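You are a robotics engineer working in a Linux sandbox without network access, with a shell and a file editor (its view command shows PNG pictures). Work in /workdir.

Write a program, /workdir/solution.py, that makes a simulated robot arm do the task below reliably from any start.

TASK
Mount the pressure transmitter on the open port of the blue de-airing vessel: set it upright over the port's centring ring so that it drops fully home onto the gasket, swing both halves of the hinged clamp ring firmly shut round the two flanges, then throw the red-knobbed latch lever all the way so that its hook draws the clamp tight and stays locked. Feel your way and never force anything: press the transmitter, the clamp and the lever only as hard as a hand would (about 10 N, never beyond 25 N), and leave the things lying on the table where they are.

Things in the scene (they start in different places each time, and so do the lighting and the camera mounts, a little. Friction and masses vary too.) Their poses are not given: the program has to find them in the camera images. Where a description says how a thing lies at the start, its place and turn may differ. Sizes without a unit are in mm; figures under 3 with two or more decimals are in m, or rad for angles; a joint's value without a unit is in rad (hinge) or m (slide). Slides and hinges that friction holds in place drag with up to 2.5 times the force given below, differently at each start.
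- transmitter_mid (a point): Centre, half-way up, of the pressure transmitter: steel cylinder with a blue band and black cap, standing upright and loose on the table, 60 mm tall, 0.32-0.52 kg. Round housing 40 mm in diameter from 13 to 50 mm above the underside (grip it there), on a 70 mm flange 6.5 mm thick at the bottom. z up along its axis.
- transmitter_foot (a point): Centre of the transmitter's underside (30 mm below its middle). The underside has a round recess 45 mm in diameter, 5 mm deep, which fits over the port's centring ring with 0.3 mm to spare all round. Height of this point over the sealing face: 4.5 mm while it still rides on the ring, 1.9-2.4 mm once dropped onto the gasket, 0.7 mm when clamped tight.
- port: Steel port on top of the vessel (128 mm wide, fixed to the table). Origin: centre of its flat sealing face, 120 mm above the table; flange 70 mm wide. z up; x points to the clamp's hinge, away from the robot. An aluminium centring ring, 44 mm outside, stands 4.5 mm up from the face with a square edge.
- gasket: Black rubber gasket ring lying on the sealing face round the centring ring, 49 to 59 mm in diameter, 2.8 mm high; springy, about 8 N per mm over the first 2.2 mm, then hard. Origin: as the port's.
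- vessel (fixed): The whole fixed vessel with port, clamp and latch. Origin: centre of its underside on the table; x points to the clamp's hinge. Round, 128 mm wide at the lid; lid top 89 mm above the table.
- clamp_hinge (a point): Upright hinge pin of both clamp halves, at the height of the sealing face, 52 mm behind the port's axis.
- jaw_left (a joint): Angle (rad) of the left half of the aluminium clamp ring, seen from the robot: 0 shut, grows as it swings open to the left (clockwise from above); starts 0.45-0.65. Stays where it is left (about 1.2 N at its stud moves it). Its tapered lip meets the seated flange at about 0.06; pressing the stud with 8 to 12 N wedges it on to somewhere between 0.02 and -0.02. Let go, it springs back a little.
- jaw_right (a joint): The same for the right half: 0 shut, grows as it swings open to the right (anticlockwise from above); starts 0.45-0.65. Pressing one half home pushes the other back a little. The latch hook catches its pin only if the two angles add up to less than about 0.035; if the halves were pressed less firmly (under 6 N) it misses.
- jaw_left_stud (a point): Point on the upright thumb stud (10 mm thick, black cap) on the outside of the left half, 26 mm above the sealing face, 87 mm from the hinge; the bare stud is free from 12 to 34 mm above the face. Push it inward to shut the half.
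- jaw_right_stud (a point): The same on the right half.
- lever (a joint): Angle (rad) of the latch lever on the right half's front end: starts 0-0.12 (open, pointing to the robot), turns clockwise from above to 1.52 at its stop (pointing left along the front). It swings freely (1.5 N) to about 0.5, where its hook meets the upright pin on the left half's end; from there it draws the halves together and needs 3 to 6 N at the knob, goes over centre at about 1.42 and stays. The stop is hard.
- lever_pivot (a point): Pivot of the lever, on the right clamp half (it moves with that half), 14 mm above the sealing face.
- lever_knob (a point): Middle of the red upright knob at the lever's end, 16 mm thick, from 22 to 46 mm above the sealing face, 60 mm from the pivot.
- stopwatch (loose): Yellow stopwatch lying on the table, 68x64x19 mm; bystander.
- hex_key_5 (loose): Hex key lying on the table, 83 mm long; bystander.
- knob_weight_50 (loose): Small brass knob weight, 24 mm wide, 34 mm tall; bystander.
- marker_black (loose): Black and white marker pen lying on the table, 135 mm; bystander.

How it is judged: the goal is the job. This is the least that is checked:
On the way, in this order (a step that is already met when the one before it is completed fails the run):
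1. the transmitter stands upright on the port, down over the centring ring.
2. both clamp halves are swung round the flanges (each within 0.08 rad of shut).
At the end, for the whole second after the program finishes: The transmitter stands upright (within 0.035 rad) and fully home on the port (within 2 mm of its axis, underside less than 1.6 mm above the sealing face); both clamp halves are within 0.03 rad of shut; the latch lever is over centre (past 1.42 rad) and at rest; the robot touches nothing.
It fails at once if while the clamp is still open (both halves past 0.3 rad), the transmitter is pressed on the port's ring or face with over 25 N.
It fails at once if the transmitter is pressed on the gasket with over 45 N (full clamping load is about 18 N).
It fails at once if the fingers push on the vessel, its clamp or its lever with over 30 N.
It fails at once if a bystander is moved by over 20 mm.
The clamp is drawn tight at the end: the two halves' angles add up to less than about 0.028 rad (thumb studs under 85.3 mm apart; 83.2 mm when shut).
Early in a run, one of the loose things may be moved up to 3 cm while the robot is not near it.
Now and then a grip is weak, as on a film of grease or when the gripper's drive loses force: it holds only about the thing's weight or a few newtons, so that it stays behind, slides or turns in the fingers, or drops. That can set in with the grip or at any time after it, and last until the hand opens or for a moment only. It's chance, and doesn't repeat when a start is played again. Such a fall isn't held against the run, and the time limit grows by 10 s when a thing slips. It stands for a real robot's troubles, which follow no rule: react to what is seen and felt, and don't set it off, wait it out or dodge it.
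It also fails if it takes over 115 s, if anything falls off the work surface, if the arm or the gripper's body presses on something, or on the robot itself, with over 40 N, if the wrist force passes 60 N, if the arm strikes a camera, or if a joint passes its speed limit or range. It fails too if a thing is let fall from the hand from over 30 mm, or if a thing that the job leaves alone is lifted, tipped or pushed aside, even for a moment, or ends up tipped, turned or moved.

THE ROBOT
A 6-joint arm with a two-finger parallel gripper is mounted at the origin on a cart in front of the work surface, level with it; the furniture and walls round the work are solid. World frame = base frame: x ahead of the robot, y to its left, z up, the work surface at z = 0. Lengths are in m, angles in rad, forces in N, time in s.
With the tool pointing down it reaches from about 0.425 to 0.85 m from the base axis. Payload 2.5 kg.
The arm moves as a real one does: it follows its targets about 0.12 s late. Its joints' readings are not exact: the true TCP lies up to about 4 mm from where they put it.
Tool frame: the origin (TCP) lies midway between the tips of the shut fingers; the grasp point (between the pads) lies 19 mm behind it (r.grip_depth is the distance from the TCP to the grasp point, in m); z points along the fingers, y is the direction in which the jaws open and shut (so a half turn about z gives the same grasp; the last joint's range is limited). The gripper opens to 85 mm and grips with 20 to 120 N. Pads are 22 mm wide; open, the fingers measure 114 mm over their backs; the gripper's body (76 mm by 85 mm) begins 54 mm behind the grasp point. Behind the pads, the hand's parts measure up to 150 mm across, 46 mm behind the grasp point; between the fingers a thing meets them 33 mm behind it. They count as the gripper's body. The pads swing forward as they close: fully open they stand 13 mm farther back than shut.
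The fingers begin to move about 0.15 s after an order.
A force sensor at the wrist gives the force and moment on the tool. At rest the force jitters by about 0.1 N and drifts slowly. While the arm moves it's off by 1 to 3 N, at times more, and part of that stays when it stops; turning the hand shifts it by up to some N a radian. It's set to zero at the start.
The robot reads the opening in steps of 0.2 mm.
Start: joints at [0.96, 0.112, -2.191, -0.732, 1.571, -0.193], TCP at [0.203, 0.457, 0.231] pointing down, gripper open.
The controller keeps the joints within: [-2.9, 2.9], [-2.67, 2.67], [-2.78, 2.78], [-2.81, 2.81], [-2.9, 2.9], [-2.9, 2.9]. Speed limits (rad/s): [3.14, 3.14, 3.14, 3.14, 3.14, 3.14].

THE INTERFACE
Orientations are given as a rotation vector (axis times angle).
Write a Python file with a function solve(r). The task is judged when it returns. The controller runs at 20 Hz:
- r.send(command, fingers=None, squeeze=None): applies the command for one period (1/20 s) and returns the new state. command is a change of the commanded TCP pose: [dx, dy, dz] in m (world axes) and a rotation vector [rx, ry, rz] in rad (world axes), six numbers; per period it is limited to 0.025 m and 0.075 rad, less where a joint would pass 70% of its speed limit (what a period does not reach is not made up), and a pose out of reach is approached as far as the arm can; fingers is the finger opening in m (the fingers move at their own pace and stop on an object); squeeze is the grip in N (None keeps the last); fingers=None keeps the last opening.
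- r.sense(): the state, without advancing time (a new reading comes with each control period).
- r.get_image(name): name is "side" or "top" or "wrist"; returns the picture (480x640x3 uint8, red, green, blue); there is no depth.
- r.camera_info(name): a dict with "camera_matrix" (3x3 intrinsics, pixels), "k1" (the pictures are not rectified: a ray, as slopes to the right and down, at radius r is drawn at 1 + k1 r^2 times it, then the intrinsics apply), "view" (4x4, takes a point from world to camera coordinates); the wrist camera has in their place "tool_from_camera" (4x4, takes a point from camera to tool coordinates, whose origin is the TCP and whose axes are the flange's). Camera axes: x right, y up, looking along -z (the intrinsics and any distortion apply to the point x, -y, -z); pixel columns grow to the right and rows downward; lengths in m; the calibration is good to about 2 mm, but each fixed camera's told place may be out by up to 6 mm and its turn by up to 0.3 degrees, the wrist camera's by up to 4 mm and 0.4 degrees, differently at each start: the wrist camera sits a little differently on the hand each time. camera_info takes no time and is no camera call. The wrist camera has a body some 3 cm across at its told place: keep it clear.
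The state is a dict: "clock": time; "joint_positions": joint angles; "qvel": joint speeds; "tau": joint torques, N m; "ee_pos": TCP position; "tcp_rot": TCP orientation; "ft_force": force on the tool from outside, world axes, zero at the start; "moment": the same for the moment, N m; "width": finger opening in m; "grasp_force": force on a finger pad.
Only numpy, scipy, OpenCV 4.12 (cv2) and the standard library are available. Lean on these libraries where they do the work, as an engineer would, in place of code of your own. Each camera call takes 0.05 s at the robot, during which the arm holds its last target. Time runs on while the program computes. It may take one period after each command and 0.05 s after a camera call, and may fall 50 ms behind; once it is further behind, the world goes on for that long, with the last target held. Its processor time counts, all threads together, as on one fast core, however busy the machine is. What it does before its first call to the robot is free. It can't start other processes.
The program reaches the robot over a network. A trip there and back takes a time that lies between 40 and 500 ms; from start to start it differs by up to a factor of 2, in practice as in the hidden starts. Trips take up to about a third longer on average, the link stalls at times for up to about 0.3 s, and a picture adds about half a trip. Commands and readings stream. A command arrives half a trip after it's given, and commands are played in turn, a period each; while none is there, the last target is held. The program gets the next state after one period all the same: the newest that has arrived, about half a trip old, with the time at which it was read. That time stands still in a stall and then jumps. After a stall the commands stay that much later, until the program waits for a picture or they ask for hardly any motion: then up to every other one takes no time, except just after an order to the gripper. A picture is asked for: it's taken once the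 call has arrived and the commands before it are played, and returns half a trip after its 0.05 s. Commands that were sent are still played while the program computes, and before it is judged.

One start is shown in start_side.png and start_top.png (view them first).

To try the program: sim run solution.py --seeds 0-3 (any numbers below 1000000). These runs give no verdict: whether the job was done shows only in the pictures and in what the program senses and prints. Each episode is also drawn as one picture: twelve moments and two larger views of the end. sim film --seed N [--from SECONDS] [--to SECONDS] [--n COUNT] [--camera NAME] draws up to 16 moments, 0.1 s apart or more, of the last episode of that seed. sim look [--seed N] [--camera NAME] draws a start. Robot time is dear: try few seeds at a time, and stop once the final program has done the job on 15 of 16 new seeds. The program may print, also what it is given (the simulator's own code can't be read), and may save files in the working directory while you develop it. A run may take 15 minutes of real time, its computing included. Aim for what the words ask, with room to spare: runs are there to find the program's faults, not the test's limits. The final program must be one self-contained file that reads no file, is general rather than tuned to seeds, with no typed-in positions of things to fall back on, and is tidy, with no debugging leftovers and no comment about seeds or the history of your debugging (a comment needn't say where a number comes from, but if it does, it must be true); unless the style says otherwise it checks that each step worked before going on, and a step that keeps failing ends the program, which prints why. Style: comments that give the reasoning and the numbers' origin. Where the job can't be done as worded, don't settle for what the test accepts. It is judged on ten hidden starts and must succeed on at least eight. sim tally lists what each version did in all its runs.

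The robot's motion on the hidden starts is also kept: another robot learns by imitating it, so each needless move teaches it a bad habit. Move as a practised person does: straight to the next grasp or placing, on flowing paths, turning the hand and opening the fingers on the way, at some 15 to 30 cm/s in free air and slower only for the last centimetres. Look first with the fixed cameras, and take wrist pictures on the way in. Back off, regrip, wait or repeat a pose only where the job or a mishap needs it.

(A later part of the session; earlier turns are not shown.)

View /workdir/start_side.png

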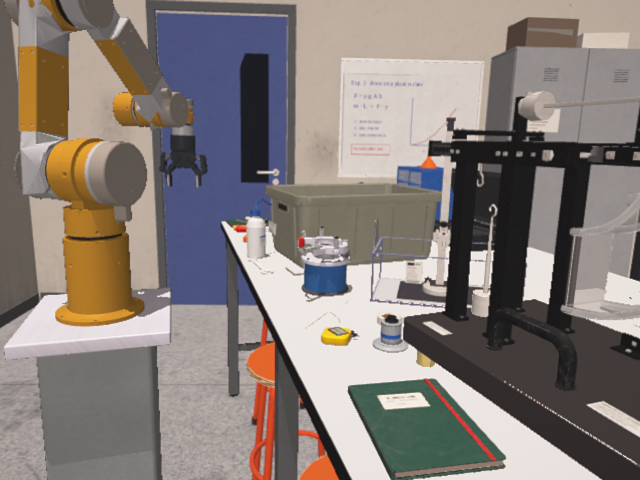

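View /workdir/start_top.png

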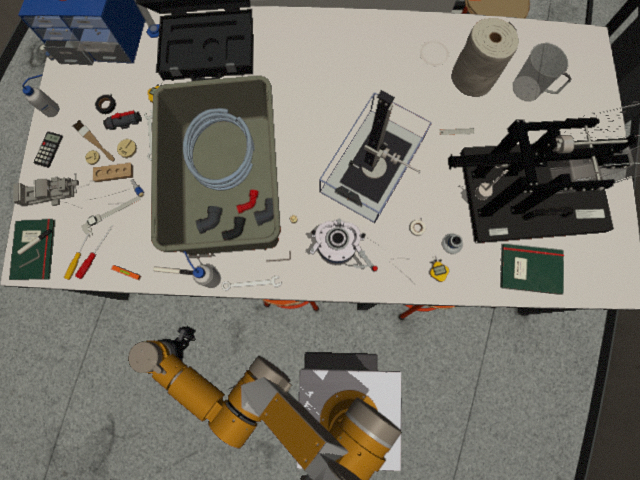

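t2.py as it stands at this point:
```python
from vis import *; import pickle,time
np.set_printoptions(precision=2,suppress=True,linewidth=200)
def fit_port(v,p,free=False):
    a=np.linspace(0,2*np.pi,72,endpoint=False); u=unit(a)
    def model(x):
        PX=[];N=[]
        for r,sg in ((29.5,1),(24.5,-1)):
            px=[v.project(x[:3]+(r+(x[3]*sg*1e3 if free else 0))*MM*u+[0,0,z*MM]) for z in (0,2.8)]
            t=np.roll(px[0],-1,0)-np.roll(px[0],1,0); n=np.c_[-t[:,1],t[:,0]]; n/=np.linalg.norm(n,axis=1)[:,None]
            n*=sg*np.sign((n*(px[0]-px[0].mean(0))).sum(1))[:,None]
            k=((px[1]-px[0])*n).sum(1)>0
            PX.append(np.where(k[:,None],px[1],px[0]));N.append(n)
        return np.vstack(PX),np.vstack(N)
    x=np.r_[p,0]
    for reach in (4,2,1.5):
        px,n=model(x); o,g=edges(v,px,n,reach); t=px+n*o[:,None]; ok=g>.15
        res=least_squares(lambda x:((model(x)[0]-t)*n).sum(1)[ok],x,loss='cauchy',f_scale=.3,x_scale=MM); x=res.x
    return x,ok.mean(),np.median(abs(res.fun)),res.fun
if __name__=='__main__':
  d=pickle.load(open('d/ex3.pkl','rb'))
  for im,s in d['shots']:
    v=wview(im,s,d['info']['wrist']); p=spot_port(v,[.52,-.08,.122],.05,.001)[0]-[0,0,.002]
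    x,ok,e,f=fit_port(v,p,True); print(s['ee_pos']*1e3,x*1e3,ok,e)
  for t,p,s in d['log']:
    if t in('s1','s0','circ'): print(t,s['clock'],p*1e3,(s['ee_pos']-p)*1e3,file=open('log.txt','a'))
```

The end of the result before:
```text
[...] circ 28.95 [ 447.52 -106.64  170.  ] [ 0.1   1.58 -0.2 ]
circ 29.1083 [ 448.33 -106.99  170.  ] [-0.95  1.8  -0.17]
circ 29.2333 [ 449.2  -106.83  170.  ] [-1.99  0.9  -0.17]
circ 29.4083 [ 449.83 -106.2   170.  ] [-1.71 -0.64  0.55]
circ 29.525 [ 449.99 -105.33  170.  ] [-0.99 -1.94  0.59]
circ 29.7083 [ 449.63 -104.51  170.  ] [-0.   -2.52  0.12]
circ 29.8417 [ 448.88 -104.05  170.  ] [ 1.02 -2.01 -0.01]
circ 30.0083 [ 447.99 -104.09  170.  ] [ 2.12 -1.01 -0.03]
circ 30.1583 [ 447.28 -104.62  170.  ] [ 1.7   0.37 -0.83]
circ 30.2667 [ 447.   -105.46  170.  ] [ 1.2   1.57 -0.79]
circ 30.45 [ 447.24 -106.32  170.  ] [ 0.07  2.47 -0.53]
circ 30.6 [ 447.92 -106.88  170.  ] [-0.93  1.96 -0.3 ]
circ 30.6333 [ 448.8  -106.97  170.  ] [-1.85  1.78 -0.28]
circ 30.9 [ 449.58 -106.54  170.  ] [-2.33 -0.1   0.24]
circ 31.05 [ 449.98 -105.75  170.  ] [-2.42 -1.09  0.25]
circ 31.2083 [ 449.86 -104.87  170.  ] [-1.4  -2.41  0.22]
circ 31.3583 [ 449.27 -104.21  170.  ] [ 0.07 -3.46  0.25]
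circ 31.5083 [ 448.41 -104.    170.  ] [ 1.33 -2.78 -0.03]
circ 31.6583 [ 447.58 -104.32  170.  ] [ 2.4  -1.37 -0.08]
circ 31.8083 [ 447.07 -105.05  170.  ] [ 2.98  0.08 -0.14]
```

```bash
cd /workdir; python3 -c "
import cv2,numpy as np,pickle
d=pickle.load(open('d/ex3.pkl','rb'))
ims=[d['shots'][i][0][...,::-1] for i in (0,1,16,17,18,19)]
cv2.imwrite('m.png',np.vstack([np.hstack(ims[i*3:i*3+3]) for i in range(2)]))"
```

View /workdir/m.png

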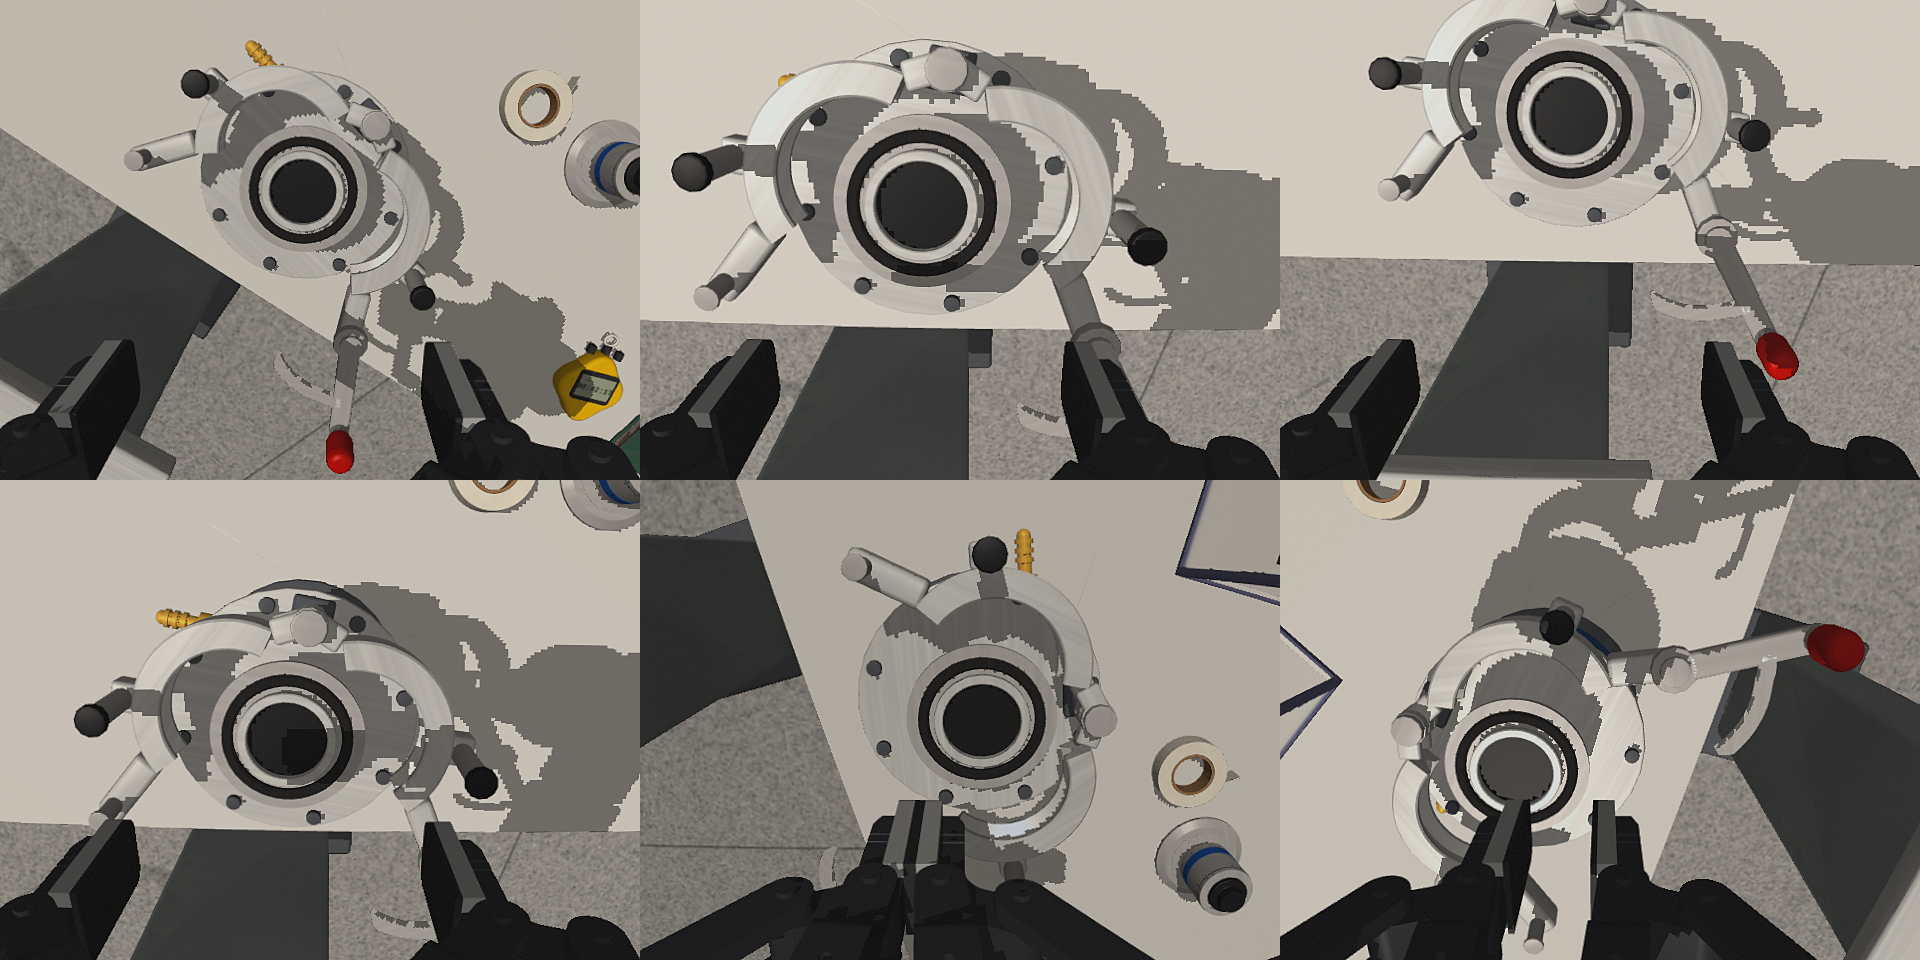

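```bash
cd /workdir; sed -i 's/\[.52,-.08,.122\],.05/[.48,-.1,.122],.06/' t2.py; python3 t2.py; python3 - <<'E'
from t2 import *
for f,c,idx in (('ex0',[.57,-.07,.122],[0,1,2]),('ex2',[.564,.1,.122],[0])):
  d=pickle.load(open(f'd/{f}.pkl','rb'))
  for i in idx:
    im,s=d['shots'][i][:2]
    v=wview(im,s,d['info']['wrist']); p=spot_port(v,c,.06,.001)[0]-[0,0,.002]
    x,ok,e,f_=fit_port(v,p,True); print(s['ee_pos']*1e3,x*1e3,ok,e)
    if i==0: print(f_[::3])
  print(d['info']['wrist'])
print(pickle.load(open(f'd/ex3.pkl','rb'))['info']['wrist'])
d=pickle.load(open(f'd/ex2.pkl','rb'))
a=cv2.resize(d['shots'][5][0][180:460,130:410,::-1],None,fx=4,fy=4,interpolation=cv2.INTER_CUBIC)
b=cv2.resize(d['shots'][0][0][320:460,20:160,::-1],None,fx=4,fy=4,interpolation=cv2.INTER_CUBIC)
c=cv2.resize(d['shots'][0][0][320:460,390:530,::-1],None,fx=4,fy=4,interpolation=cv2.INTER_CUBIC)
cv2.imwrite('m.png',((np.hstack([a,np.vstack([b,c])])/255.)**.6*255))
E
```

View /workdir/m.png

```text
[ 460.71 -114.11  246.81] [ 478.67 -105.66  119.92   -0.08] 1.0 0.10372617963344223
[ 448.55 -105.63  170.  ] [ 478.06 -102.98  120.07   -0.13] 1.0 0.16987405616665605
[ 448.41 -105.12  169.81] [ 478.13 -103.03  120.14   -0.13] 1.0 0.17076747719432023
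[ 448.42 -104.64  169.76] [ 478.14 -103.03  120.12   -0.13] 1.0 0.16232650072880098
[ 448.44 -103.63  169.87] [ 478.14 -103.03  120.14   -0.12] 1.0 0.17233801639123525
[ 448.36 -104.04  169.87] [ 478.12 -103.03  120.13   -0.12] 1.0 0.17050536833446728
[ 448.37 -104.55  169.76] [ 477.98 -102.95  119.97   -0.13] 1.0 0.13816323243711268
[ 448.44 -105.08  169.8 ] [ 478.1  -103.02  120.03   -0.12] 1.0 0.16770956943570178
[ 448.41 -105.64  169.76] [ 478.12 -103.04  120.12   -0.13] 1.0 0.18371012705641343
[ 448.89 -105.62  169.77] [ 478.11 -102.98  120.08   -0.12] 1.0 0.18033435174489276
[ 449.42 -105.57  169.82] [ 478.13 -103.03  120.15   -0.14] 1.0 0.18441277901883843
[ 450.43 -105.57  169.82] [ 478.12 -103.03  120.13   -0.12] 1.0 0.1562761132749128
[ 449.82 -105.58  169.74] [ 478.08 -103.13  120.13   -0.13] 1.0 0.17141242561076842
[ 449.42 -105.64  169.87] [ 478.12 -103.03  120.12   -0.14] 1.0 0.1798597339530583
[ 448.95 -105.65  169.88] [ 478.09 -103.01  120.04   -0.12] 1.0 0.1874860554529188
[ 448.48 -105.6   169.9 ] [ 478.11 -103.02  120.07   -0.13] 1.0 0.1783176573496771
[ 418.25 -105.54  219.65] [ 478.03 -103.32  120.26   -0.09] 1.0 0.12517321816682586
[ 478.41 -105.67  190.04] [ 478.13 -103.23  120.43   -0.14] 1.0 0.14692181331309423
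[ 458.6  -105.54  199.91] [ 481.44 -106.53  120.29   -0.08] 1.0 0.13505252534679463
[ 458.4  -125.6   199.83] [480.11 -98.72 119.66  -0.14] 0.9097222222222222 0.21032452354849623
[513.38 -64.64 266.67] [564.92 -70.72 121.71  -0.06] 1.0 0.10922307631692152
[ 0.05  0.08  0.01 -0.28  0.05 -0.08  0.16  0.12 -0.17 -0.58  0.18  0.26  0.03  0.23  0.11 -0.01  0.06 -0.04  0.03 -0.04 -0.13 -0.08 -0.13  0.15  0.13 -0.49 -0.01  0.04  0.04  0.    0.43  0.26  0.17
  0.05  0.12 -0.13  0.22 -0.05 -0.04  0.08  0.14 -0.07 -0.56  0.08 -0.74 -0.12  0.08 -0.52]
[523.45 -64.68 196.78] [565.29 -70.77 121.84  -0.06] 1.0 0.12257988516506066
[ 523.37 -104.69  196.58] [567.51 -66.84 121.92  -0.21] 1.0 0.20275017081314947
{'camera_matrix': array([[506.1 ,   0.  , 322.48],
       [  0.  , 506.1 , 237.56],
       [  0.  ,   0.  ,   1.  ]]), 'k1': -0.08928127677659917, 'tool_from_camera': array([[-0.  ,  0.95,  0.31,  0.08],
       [ 1.  , -0.  ,  0.  ,  0.01],
       [ 0.  ,  0.31, -0.95, -0.14],
       [ 0.  ,  0.  ,  0.  ,  1.  ]])}
[536.55  93.95 246.7 ] [564.32  99.9  121.41  -0.04] 1.0 0.09770857053015736
[-0.    0.36 -0.06 -0.   -0.05  0.07 -0.08 -0.   -0.07 -0.07  0.03  0.16  0.06  0.16 -0.07  0.14 -0.   -0.04  0.06 -0.15  0.08 -0.06 -0.3   0.19  0.1   0.12  0.07 -0.19 -0.07  0.03 -1.12  0.04 -0.
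 -0.04 -0.05  0.05  0.32  0.3   0.08 -0.01  0.06  0.12  0.19  0.09  0.17 -0.11 -0.15 -0.1 ]
{'camera_matrix': array([[506.1 ,   0.  , 322.48],
       [  0.  , 506.1 , 237.56],
       [  0.  ,   0.  ,   1.  ]]), 'k1': -0.08928127677659917, 'tool_from_camera': array([[-0.  ,  0.95,  0.31,  0.08],
       [ 1.  , -0.  ,  0.  ,  0.01],
       [ 0.  ,  0.31, -0.95, -0.14],
       [ 0.  ,  0.  ,  0.  ,  1.  ]])}
{'camera_matrix': array([[506.1 ,   0.  , 322.48],
       [  0.  , 506.1 , 237.56],
       [  0.  ,   0.  ,   1.  ]]), 'k1': -0.08928127677659917, 'tool_from_camera': array([[-0.  ,  0.95,  0.31,  0.08],
       [ 1.  , -0.  ,  0.  ,  0.01],
       [ 0.  ,  0.31, -0.95, -0.14],
       [ 0.  ,  0.  ,  0.  ,  1.  ]])}
[ WARN:0@1.020] global loadsave.cpp:1063 imwrite_ Unsupported depth image for selected encoder is fallbacked to CV_8U.
```

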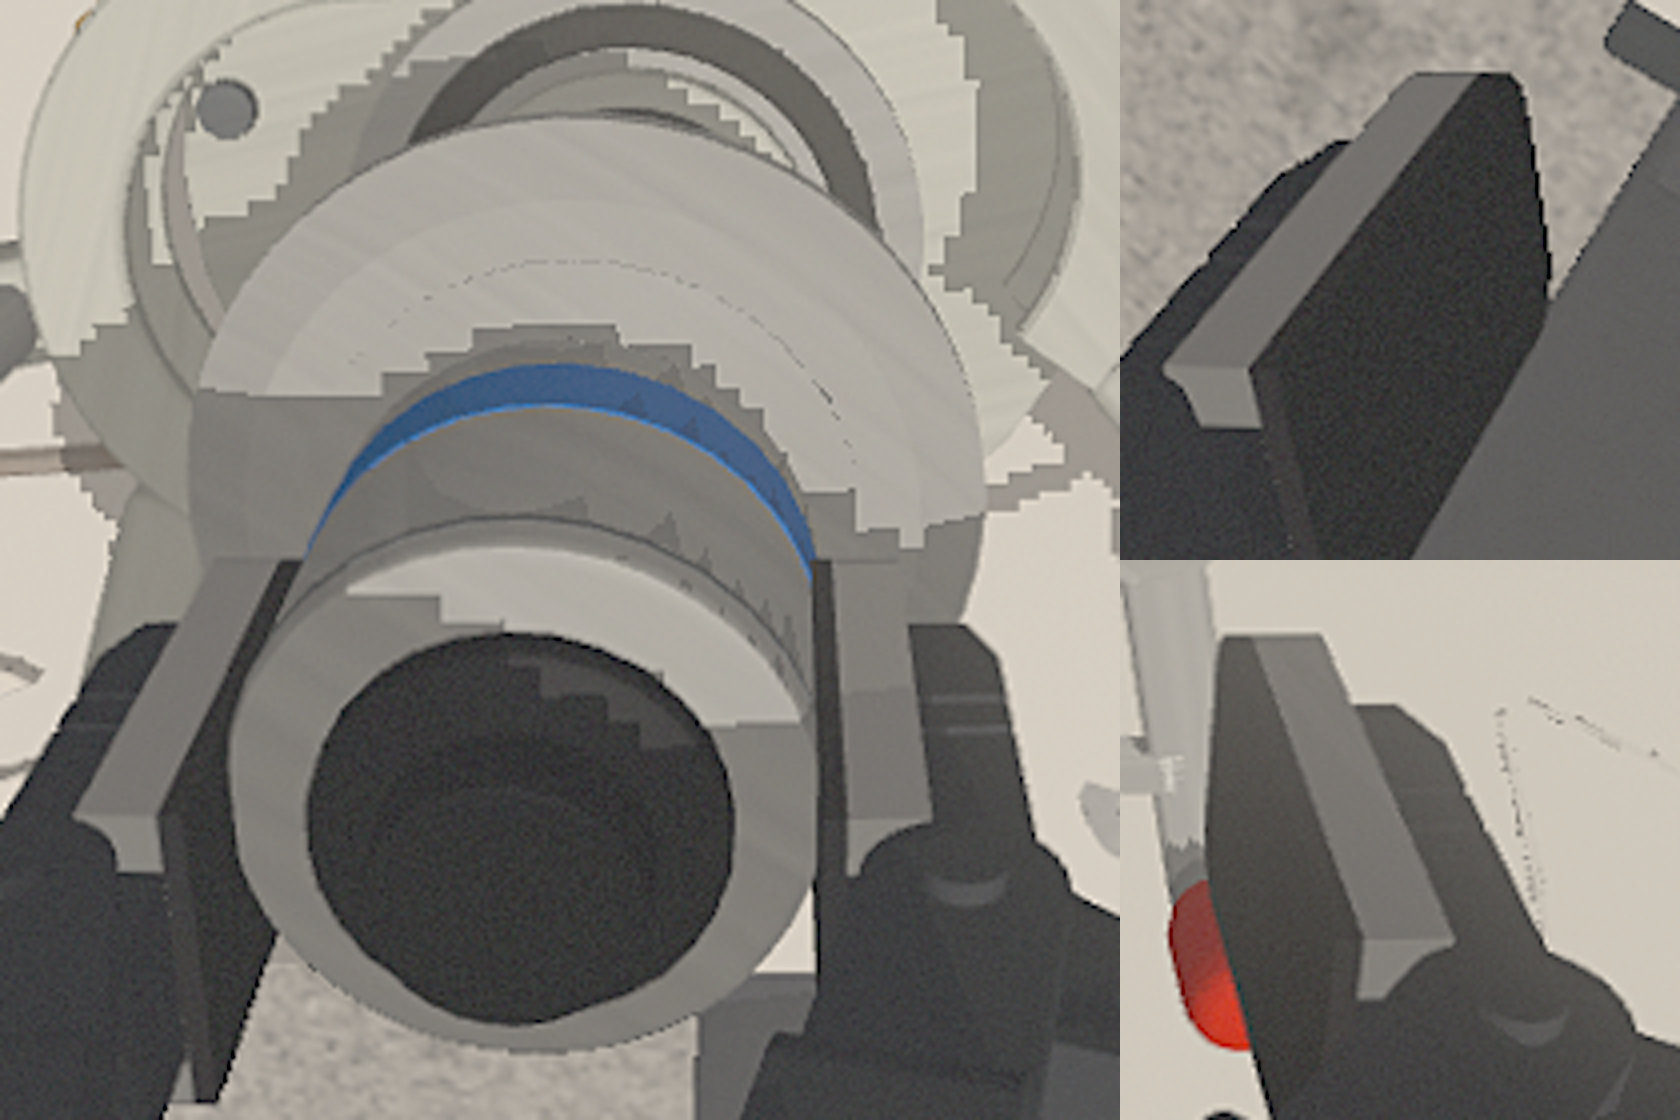

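```bash
cd /workdir; cat > t3.py <<'E'
from t2 import *
def wv(im,s,c,e):
    T=np.eye(4);T[:3,:3]=Rotation.from_rotvec(s['tcp_rot']).as_matrix();T[:3,3]=s['ee_pos']
    C=c['tool_from_camera'].copy(); C[:3,3]+=e[:3]; C[:3,:3]=Rotation.from_rotvec(e[3:]).as_matrix()@C[:3,:3]
    return View(im,c,T@C),C
E={}
for f,c0,idx in (('ex0',[.57,-.07,.122],[0,1,2,3]),('ex3',[.48,-.1,.122],[0,1,16,17,18,19])):
  d=pickle.load(open(f'd/{f}.pkl','rb')); c=d['info']['wrist']; obs=[]
  for i in idx:
    im,s=d['shots'][i][:2]; v=wview(im,s,c); p=spot_port(v,c0,.06,.001)[0]-[0,0,.002]
    x=fit_port(v,p,True)[0][:3]; obs.append((s,(x-v.origin)@v.R,im))
  def res(x):
    r=[x[2:3]/.002*1e-4,x[3:6]/.004*1e-4]
    for s,q,im in obs:
      v,_=wv(im[:2,:2],s,c,x[:6]); r.append(v.origin+v.R@q-x[6:])
    return np.concatenate(r)
  o=least_squares(res,np.r_[np.zeros(6),c0],x_scale=MM); print(f,o.x*1e3,o.fun[4:]*1e3); E[f]=o.x
  # pad edge lines in the tool frame
  im,s=d['shots'][0][:2]; _,C=wv(im,s,c,o.x[:6])
  for nm,v in (('cal',View(im,c,C)),('nom',View(im,c,c['tool_from_camera']))):
   z=np.linspace(-.046,-.018,15)
   def model(x):
    PX=[];N=[]
    for sg in (1,-1):
      px=v.project(np.c_[0*z+x[0],0*z+x[1]+sg*(s['width']/2+.0013),z]); t=px[-1]-px[0]; n=np.array([-t[1],t[0]])/np.hypot(*t); n*=sg*np.sign(n[0]); PX.append(px);N.append(np.tile(n,(15,1)))
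    return np.vstack(PX),np.vstack(N)
   x=np.array([.011,0]) if nm=='cal' else np.array([.011,0])-o.x[:2]
   for reach in (7,2):
    px,n=model(x); of,g=edges(v,px,n,reach); t=px+n*of[:,None]
    r=least_squares(lambda x:((model(x)[0]-t)*n).sum(1),x,loss='cauchy',f_scale=.3,x_scale=MM); x=r.x
   print(nm,x*1e3,g.round(1),r.fun)
pickle.dump(E,open('d/E.pkl','wb'))
d=pickle.load(open('d/ex0.pkl','rb'))
a=cv2.resize(d['top'][90:260,420:600,::-1],None,fx=5,fy=5,interpolation=cv2.INTER_CUBIC)
b=cv2.resize(d['side'][60:230,410:590,::-1],None,fx=5,fy=5,interpolation=cv2.INTER_CUBIC)
cv2.imwrite('m.png',((np.hstack([a,b])/255.)**.6*255).astype('u1'))
E
python3 t3.py
```

View /workdir/m.png

```text
ex0 [  1.67  -0.11   0.     1.39   6.79   2.9  568.51 -70.18 121.66] [ 0.07  0.05 -0.07 -0.03 -0.07 -0.01 -0.03  0.06 -0.38 -0.01 -0.05  0.46]
cal [10.78  0.9 ] [ 0.9  1.   1.   1.1  1.   1.   1.   0.9  1.1  0.8  1.   0.9  1.   1.1  0.1  0.9  0.9  0.9  1.   1.   0.9  0.9  1.1  1.   0.9  1.   1.   1.   1.3 -0. ] [-0.2  -0.44 -0.48 -0.02 -0.11  0.2   0.11 -0.05  0.08  0.02  0.01 -0.01  0.17  0.2   2.75  0.54  0.28  0.19  0.23  0.02  0.07  0.07 -0.08 -0.08 -0.09 -0.28 -0.4  -0.62 -0.57 -3.02]
nom [8.31 1.44] [ 0.8  0.9  1.1  1.1  1.   0.9  0.9  1.   1.   0.9  0.9  0.8  1.   1.7 -0.   1.   1.1  0.9  0.8  1.   0.9  0.9  1.   0.9  0.9  0.8  0.9  1.2  1.3  0. ] [-0.33 -0.31 -0.4  -0.13 -0.13  0.11  0.02  0.02  0.22 -0.03  0.19  0.36  0.14  0.6  -2.97  0.25  0.15  0.08  0.24  0.04  0.03 -0.01 -0.17 -0.06 -0.04 -0.13 -0.14 -0.35  1.4  -0.91]
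ex3 [   3.64    0.79    2.35    5.59    1.47    2.13  481.92 -102.6   117.76] [-0.35 -0.04 -0.15  0.1   0.02 -0.02  0.14 -0.11  0.21  0.2  -0.06  0.29 -0.02  0.04  0.02 -0.08  0.15 -0.36]
cal [11.37  0.48] [1.  1.  1.1 1.3 1.3 1.1 1.2 1.1 1.  1.  1.  1.3 1.2 1.2 1.1 1.2 1.1 1.1 1.1 1.1 1.1 1.2 1.2 1.1 1.1 1.1 1.1 1.2 1.1 1.3] [-0.17 -0.05 -0.11 -0.08 -0.    0.09  0.16  0.1   0.03 -0.1  -0.04  0.15 -0.02 -0.03  0.13  0.16  0.11  0.08  0.14  0.04  0.07  0.01  0.06  0.01 -0.14 -0.13 -0.11 -0.05 -0.34 -0.3 ]
nom [7.52 0.5 ] [1.  1.1 1.  1.  1.  1.1 1.  1.3 1.  1.  1.1 1.2 1.3 1.2 0.4 1.2 1.  1.2 1.2 1.  1.2 1.  1.1 1.1 1.1 1.  1.  1.1 1.2 0.7] [ 0.1   0.01 -0.01  0.11  0.1   0.05  0.06  0.08 -0.07 -0.25  0.01 -0.07 -0.33 -0.19  2.15 -0.07 -0.15 -0.04  0.09  0.06 -0.05  0.12 -0.03 -0.14 -0.06 -0.02  0.15  0.08 -0.06  0.41]
```

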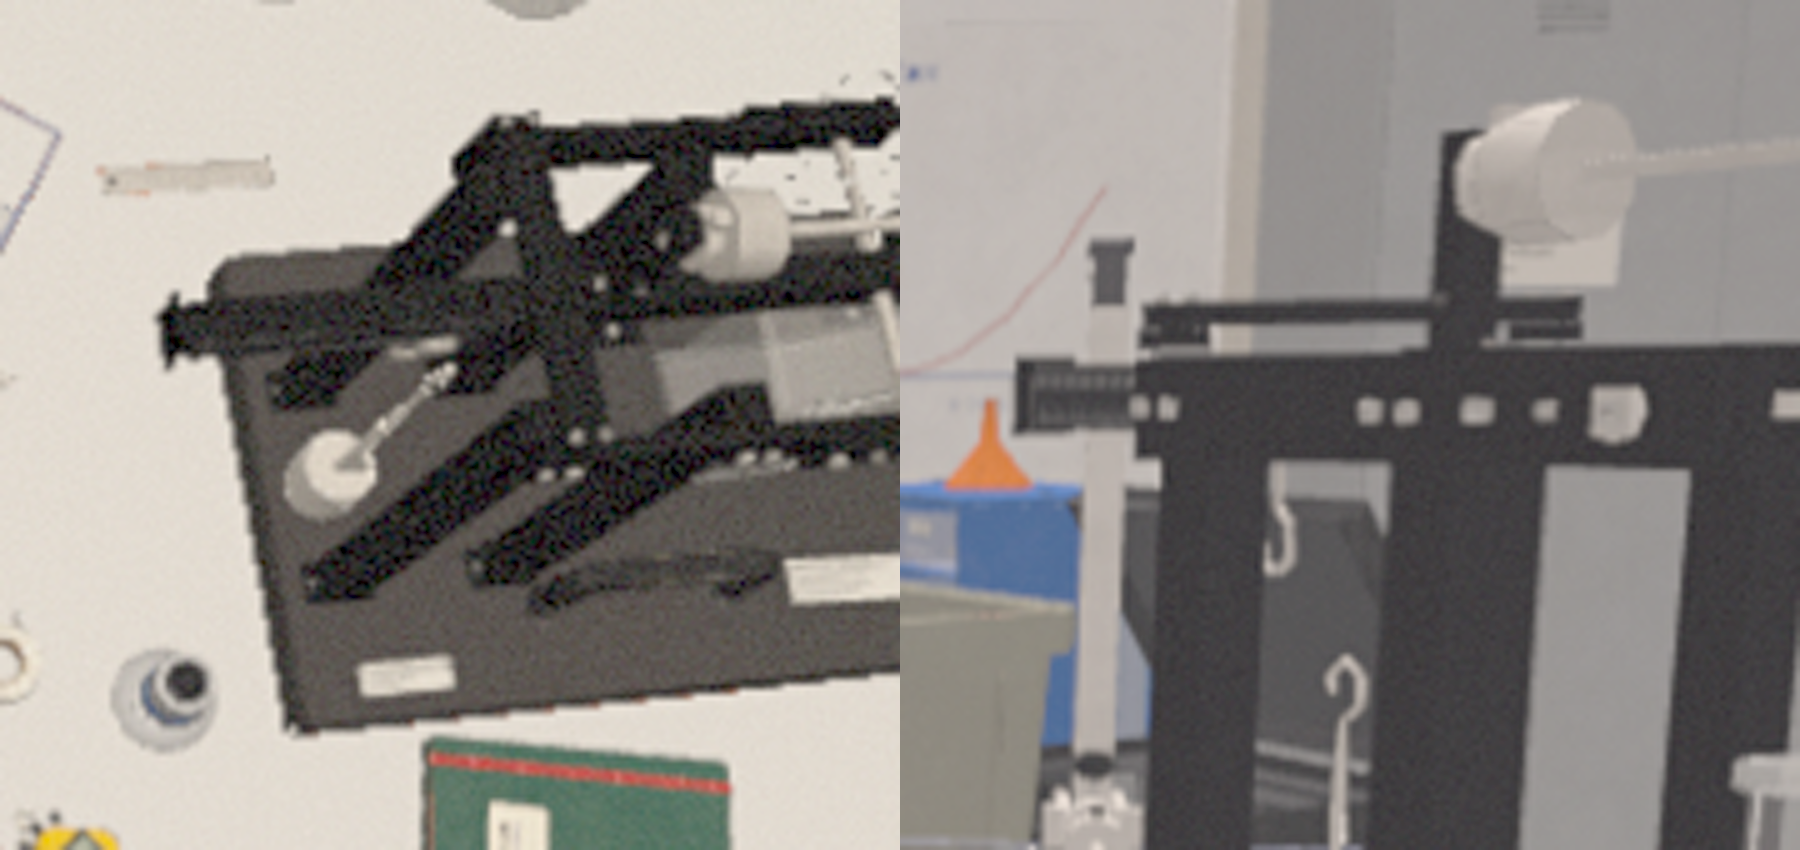

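```bash
cd /workdir; cat > t4.py <<'E'
from t2 import *
E=pickle.load(open('d/E.pkl','rb'))
def wv(im,s,c,e):
    T=np.eye(4);T[:3,:3]=Rotation.from_rotvec(s['tcp_rot']).as_matrix();T[:3,3]=s['ee_pos']
    C=c['tool_from_camera'].copy(); C[:3,3]+=e[:3]; C[:3,:3]=Rotation.from_rotvec(e[3:6]).as_matrix()@C[:3,:3]
    return View(im,c,T@C)
A=np.linspace(0,2*np.pi,72,endpoint=False)
def circ(v,c,r,z,a):
    f=lambda a: v.project(c+r*MM*unit(a)+[0,0,z*MM]); px=f(a); t=f(a+.01)-px; n=np.c_[-t[:,1],t[:,0]]; n/=np.linalg.norm(n,axis=1)[:,None]
    return px,n*np.sign((n*(px-v.project(c+[0,0,z*MM]))).sum(1))[:,None]
def hull(v,c,cs,a):
    L=[circ(v,c,r,z,a) for r,z in cs]; n=L[0][1]; k=np.argmax([(p*n).sum(1) for p,_ in L],0)
    return np.array([p for p,_ in L])[k,np.arange(len(a))],n
def model(v,c,m):
    a0=np.arctan2(*(v.origin-c)[1::-1]); b=a0+np.linspace(-.9,.9,25)
    cap=hull(v,c,[(m[0],m[1]),(m[0],m[2]),(m[3],60)],A)
    lo=circ(v,c,m[4],m[5],b); hi=circ(v,c,m[4],m[6],b); fl=circ(v,c,35,0,a0+np.linspace(-1.2,1.2,31)); ho=circ(v,c,20,m[7],a0+np.pi+np.linspace(-.6,.6,11))
    return [cap,lo,(hi[0],-hi[1]),fl,ho]
def meas(v,parts,reach):
    out=[]; g0=v.grey; nb=200*(v.rgb[...,0]+3)/(v.rgb[...,2]+v.rgb[...,0]+6)
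    for i,(px,n) in enumerate(parts):
        v.grey=v.rgb[...,0].copy() if i in(1,2) else g0
        o,g=edges(v,px,n,reach); out.append((px+n*o[:,None],n,g>.15))
    v.grey=g0; return out
d=pickle.load(open('d/ex2.pkl','rb')); c=d['info']['wrist']
idx=[1,2,3,4,5,7]; V=[wview(*d['shots'][i],c) for i in idx]
m=np.array([14,50,54,10,20.2,19,26,49.])
C=np.array([[.479,-.267,0]]*4+[list(d['shots'][i][1]['ee_pos']-[0,0,.021]) for i in (5,7)]); C[3:,1]-=.003
for reach in (10,6,4,2,2,1.5):
    M=[meas(v,model(v,cc,m),reach) for v,cc in zip(V,C)]
    def res(x,split=False):
        r=[]
        for v,cc,mm in zip(V,x[8:].reshape(-1,3)*MM,M):
            r.append([((px-t)*n).sum(1)*ok for (px,_),(t,n,ok) in zip(model(v,cc,x[:8] if reach<5 else m),mm)])
        if split: return r
        return np.concatenate([np.concatenate(q) for q in r]+[(x[:8]-m)*.1,[(x[1]-50)*3],(x[10]-x[[13,16]])*3])
    o=least_squares(res,np.r_[m,C.ravel()*1e3],loss='cauchy',f_scale=.4); m=o.x[:8]; C=o.x[8:].reshape(-1,3)*MM
print(m); print(C*1e3); print((C-[d['shots'][i][1]['ee_pos'] for i in idx])*1e3)
for q in res(o.x,True)[4]: print(q.round(1))
ims=[]
for k in (0,2,4):
  v=V[k]; im=cv2.resize(v.rgb[...,::-1],None,fx=3,fy=3,interpolation=cv2.INTER_CUBIC).clip(0,255).astype('u1')
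  for px,n in model(v,C[k],m):
    for p in px: cv2.circle(im,tuple((p*3+1).round().astype(int)),1,(0,0,255),-1)
  u,w=(v.project(C[k]+[0,0,.025])*3).astype(int); w=min(w,1040); ims.append(im[w-400:w+400,u-320:u+320])
cv2.imwrite('m.png',np.hstack(ims))
E
python3 t4.py
cat > t5.py <<'E'
exec(open('t4.py').read().split("d=pickle.load(open('d/ex2")[0])
# clamp features from hand-picked pixels, with the calibrated camera
d=pickle.load(open('d/ex3.pkl','rb')); c=d['info']['wrist']; e=E['ex3']
idx=[0,1,16,17,18,19]; V=[wv(*d['shots'][i],c,e) for i in idx]
obs={'capL':{0:(194.5,83.5),1:(51,172),2:(104,73),3:(90.5,240),4:(349.5,74)},
'capR':{0:(422.5,298),1:(508,246),2:(474.5,135.5),3:(481.5,302.5),5:(276.5,148)},
'knob':{0:(340,460),2:(502.5,364),5:(561,168)},
'pivot':{0:(349.5,342),2:(438,239),5:(395,192)},
'pin':{0:(133.5,159.5),1:(66.5,298.5),2:(108,189.5),4:(214,86)},
'hinge':{0:(376,124),1:(306,69),3:(308.5,147),4:(460,240),5:(128,251)},
'b3':{0:(270,263),1:(222,286),2:(237,199),3:(233.5,322),4:(243.5,268.5)},
'b4':{0:(339,265),1:(311.5,303),2:(314.5,215),3:(313.5,337.5),4:(306,317),5:(352,275.5)}}
P=[]
for n,ob in obs.items():
    o=least_squares(lambda x:np.concatenate([V[k].project(x)-uv for k,uv in ob.items()]),e[6:],x_scale=MM,loss='soft_l1'); P.append((o.x-e[6:])*1e3); print(n,o.fun)
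P=np.array(P); H=P[5]; yaw=np.arctan2(H[1],H[0]); Q=P@Rotation.from_euler('z',yaw).as_matrix()
for n,q in zip(obs,Q):
    h=q[:2]-[52,0]; print(n,q,'r',np.hypot(*q[:2]).round(1),'ang',np.degrees(np.arctan2(q[1],q[0])).round(1),'fromH',np.hypot(*h).round(1),np.arctan2(h[1],-h[0]).round(3))
E
python3 t5.py
```

View /workdir/m.png

```text
[13.9  48.97 51.48  7.81 20.03 18.7  27.21 48.21]
[[ 480.2  -265.05    2.94]
 [ 480.47 -265.28    2.94]
 [ 480.7  -265.23    2.95]
 [ 480.82 -264.93    2.92]
 [ 563.55   97.36  191.16]
 [ 565.54   97.37  154.24]]
[[  21.85  -18.76 -107.3 ]
 [   1.49    1.87  -56.99]
 [   1.45    2.14  -18.29]
 [   1.6     2.78  -18.48]
 [  -0.52   -1.58  -18.84]
 [   1.39   -1.97  -16.82]]
[-0.  -0.   0.   0.1  0.  -0.   0.  -0.  -0.  -0.   0.7 -0.   0.5 -0.   1.6  1.2 -0.  -1.5 -0.  -0.  -0.1  0.  -0.  -1.6  0.   0.   0.   0.   0.7  1.5  2.7  0.  -2.4 -1.9 -1.5 -0.4 -0.1 -0.3  0.5
  0.   0.3  0.3 -0.  -0.  -0.  -0.  -0.   0.7  0.4  0.1 -0.8 -1.2 -2.  -0.   0.  -0.  -0.  -0.  -0.  -0.   0.  -0.  -1.5 -0.  -0.  -0.  -0.   0.   0.9  0.1 -0.9 -2.9]
[ 0.   0.3  0.  -0.   2.   1.2 -0.6 -0.   2.1  0.7  0.1 -1.4 -2.6 -3.2 -0.   0.  -0.   0.  -1.4 -2.  -0.   0.  -0.  -0.   0. ]
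[ 0.  -0.   0.   0.  -0.   0.   0.   0.  -2.  -0.7  0.2  1.7  2.8  0.  -0.  -0.  -0.   0.   0.  -0.  -0.   0.   0.   0.  -0. ]
[-0.   0.   0.  -0.  -0.  -0.  -0.  -0.1 -0.  -0.7  0.   1.4  0.6 -0.7 -2.   0.  -0.  -0.   0.  -0.  -0.   0.  -0.  -0.  -0.   0.  -0.  -0.   0.  -0.   0. ]
[ 0.  -1.6 -0.1  1.7  0.   0.   0.   0.   0.   0.  -0. ]
capL [ 0.02 -0.81  0.05 -0.13  0.05  0.13  0.05  0.38 -0.09  0.15]
capR [ 0.42 -0.35 -0.27  0.72 -0.34  0.01 -0.29  0.42 -0.54 -1.8 ]
knob [ 1.1  -0.15 -0.28 -0.74  0.92  0.48]
pivot [ 0.09  1.84 -2.24  0.14 -0.53 -0.76]
pin [-0.18 -0.21 -0.47 -0.55  0.41  0.18 -0.3   0.44]
hinge [-0.24  0.22 -0.29  0.01 -0.14  0.39 -0.2  -0.03 -1.   -1.41]
b3 [-43.81 -39.65   0.28  12.5    1.4   -1.26   1.33  16.49   1.29 -54.96]
b4 [-65.23  -1.16   3.66   0.43   2.38  -2.54   2.75   1.03 -57.43 -42.85  -4.87   0.46]
capL [ 6.05 73.49 37.51] r 73.7 ang 85.3 fromH 86.7 1.012
capR [ 11.23 -76.64  37.77] r 77.5 ang -81.7 fromH 86.8 -1.082
knob [ -85.07 -118.31   42.74] r 145.7 ang -125.7 fromH 181.1 -0.712
pivot [-40.21 -78.87  17.49] r 88.5 ang -117.0 fromH 121.3 -0.708
pin [-45.19  72.73  24.68] r 85.6 ang 121.9 fromH 121.4 0.642
hinge [52.25 -0.   11.59] r 52.3 ang -0.0 fromH 0.3 -3.142
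b3 [-42.55  16.76   5.19] r 45.7 ang 158.5 fromH 96.0 0.175
b4 [-49.27 -22.89 -21.03] r 54.3 ang -155.1 fromH 103.8 -0.222
```

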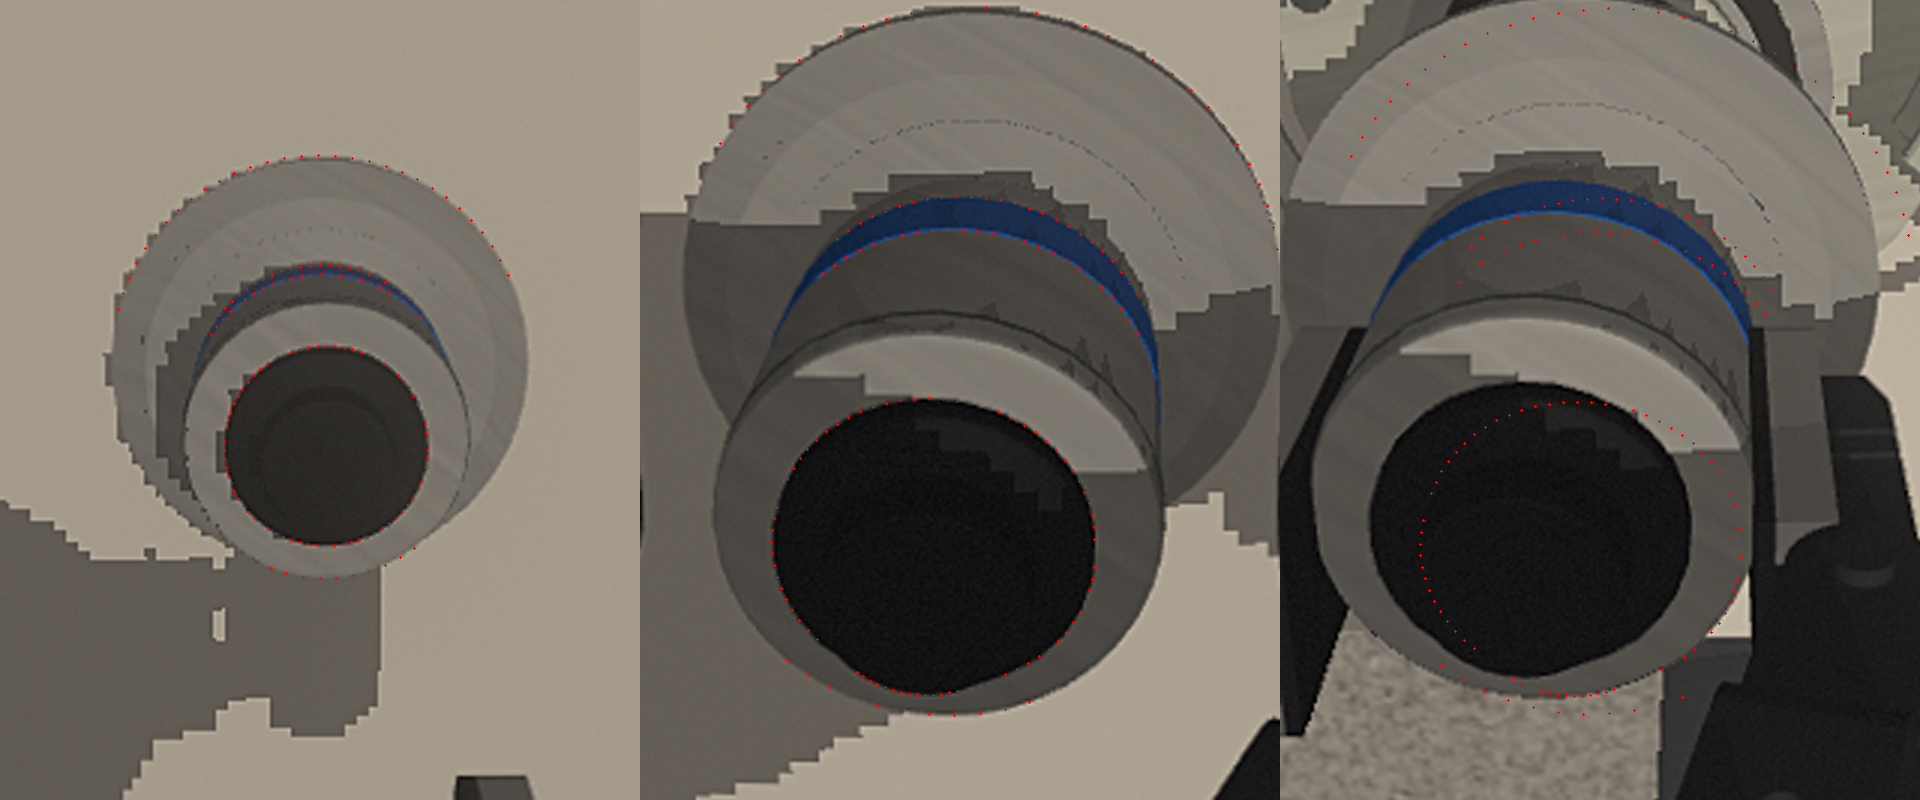

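```bash
cd /workdir; python3 - <<'E'
s=open('t4.py').read()
s=s.replace("C[3:,1]-=.003","C=np.array([[.4802,-.26505,.002]]+[d['shots'][i][1]['ee_pos']+[.0015,.002,-.0183] if i>2 else [.4805,-.2653,.002] for i in idx[1:]]); C[4:,0]+=.001")
s=s.replace("(m[3],60)","(m[3],m[8])").replace("circ(v,c,35,0,","circ(v,c,35,m[9],").replace("[14,50,54,10,20.2,19,26,49.]","[14,50,53,9,20.05,19.7,28.2,49.2,60,1.]").replace("x[8:]","x[10:]").replace("x[:8]","x[:10]")
s=s.replace("(x[1]-50)*3],(x[10]-x[[13,16]])*3]","(x[1]-50)*100,(x[8]-60)*100]]")
open('t4.py','w').write(s)
E
python3 t4.py
```

View /workdir/m.png

```text
[13.89 50.   52.53  8.62 20.03 19.76 28.24 49.25 60.    1.1 ]
[[ 480.19 -265.05    1.86]
 [ 480.48 -265.29    1.93]
 [ 480.72 -265.23    1.94]
 [ 480.84 -264.93    1.92]
 [ 565.73  101.65  190.5 ]
 [ 565.82  102.06  151.57]]
[[  21.84  -18.76 -108.38]
 [   1.5     1.87  -58.01]
 [   1.47    2.14  -19.29]
 [   1.62    2.78  -19.48]
 [   1.66    2.72  -19.5 ]
 [   1.66    2.72  -19.48]]
[ 0.   0.3  0.3 -0.1  0.1  0.1 -0.1  0.  -0.1  0.1 -0.  -0.5 -0.1 -0.2  0.2  0.   0.1  0.4  0.5  0.3  0.4 -0.1  0.1 -0.  -0.2  0.  -0.5  0.   0.  -0.   0.2 -0.  -0.1  0.1  0.   0.2 -0.3  0.1  0.1
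 -0.2 -0.  -0.  -0.1  0.  -0.3  0.1  0.1  0.1  0.4  0.   0.5  0.1 -0.2  0.2 -0.2 -0.   0.1 -0.2  0.2 -0.2 -0.1 -0.1 -0.1  0.  -0.4 -0.   0.3  0.2  0.1  0.1 -0.2  0. ]
[ 0.1 -0.4 -0.  -0.2 -0.1  0.1 -0.2  0.   0.1 -0.4  0.2 -0.2 -0.1  0.1 -0.1  0.2  0.  -0.1  0.2  0.1 -0.   0.2 -0.3  0.   0. ]
[ 0.1 -0.1 -0.1 -0.2  0.2 -0.   0.   0.   0.1 -0.2 -0.1  0.1  0.1  0.3  0.1  0.3 -0.  -0.2  0.1  0.3  0.1  0.2 -0.2  0.1 -0. ]
[ 0.3 -0.1  0.1  0.2  0.1  0.1  0.   0.1 -0.  -0.   0.   0.3  0.2  0.1 -1.1 -1.9 -1.6 -0.7  0.   0.2  0.  -0.  -0.  -0.1 -0.  -0.2 -0.  -0.  -0.  -0.  -0. ]
[ 0.2  0.5 -0.  -0.3 -0.3 -0.2 -0.6 -0.3  0.  -0.4  0.3]
```

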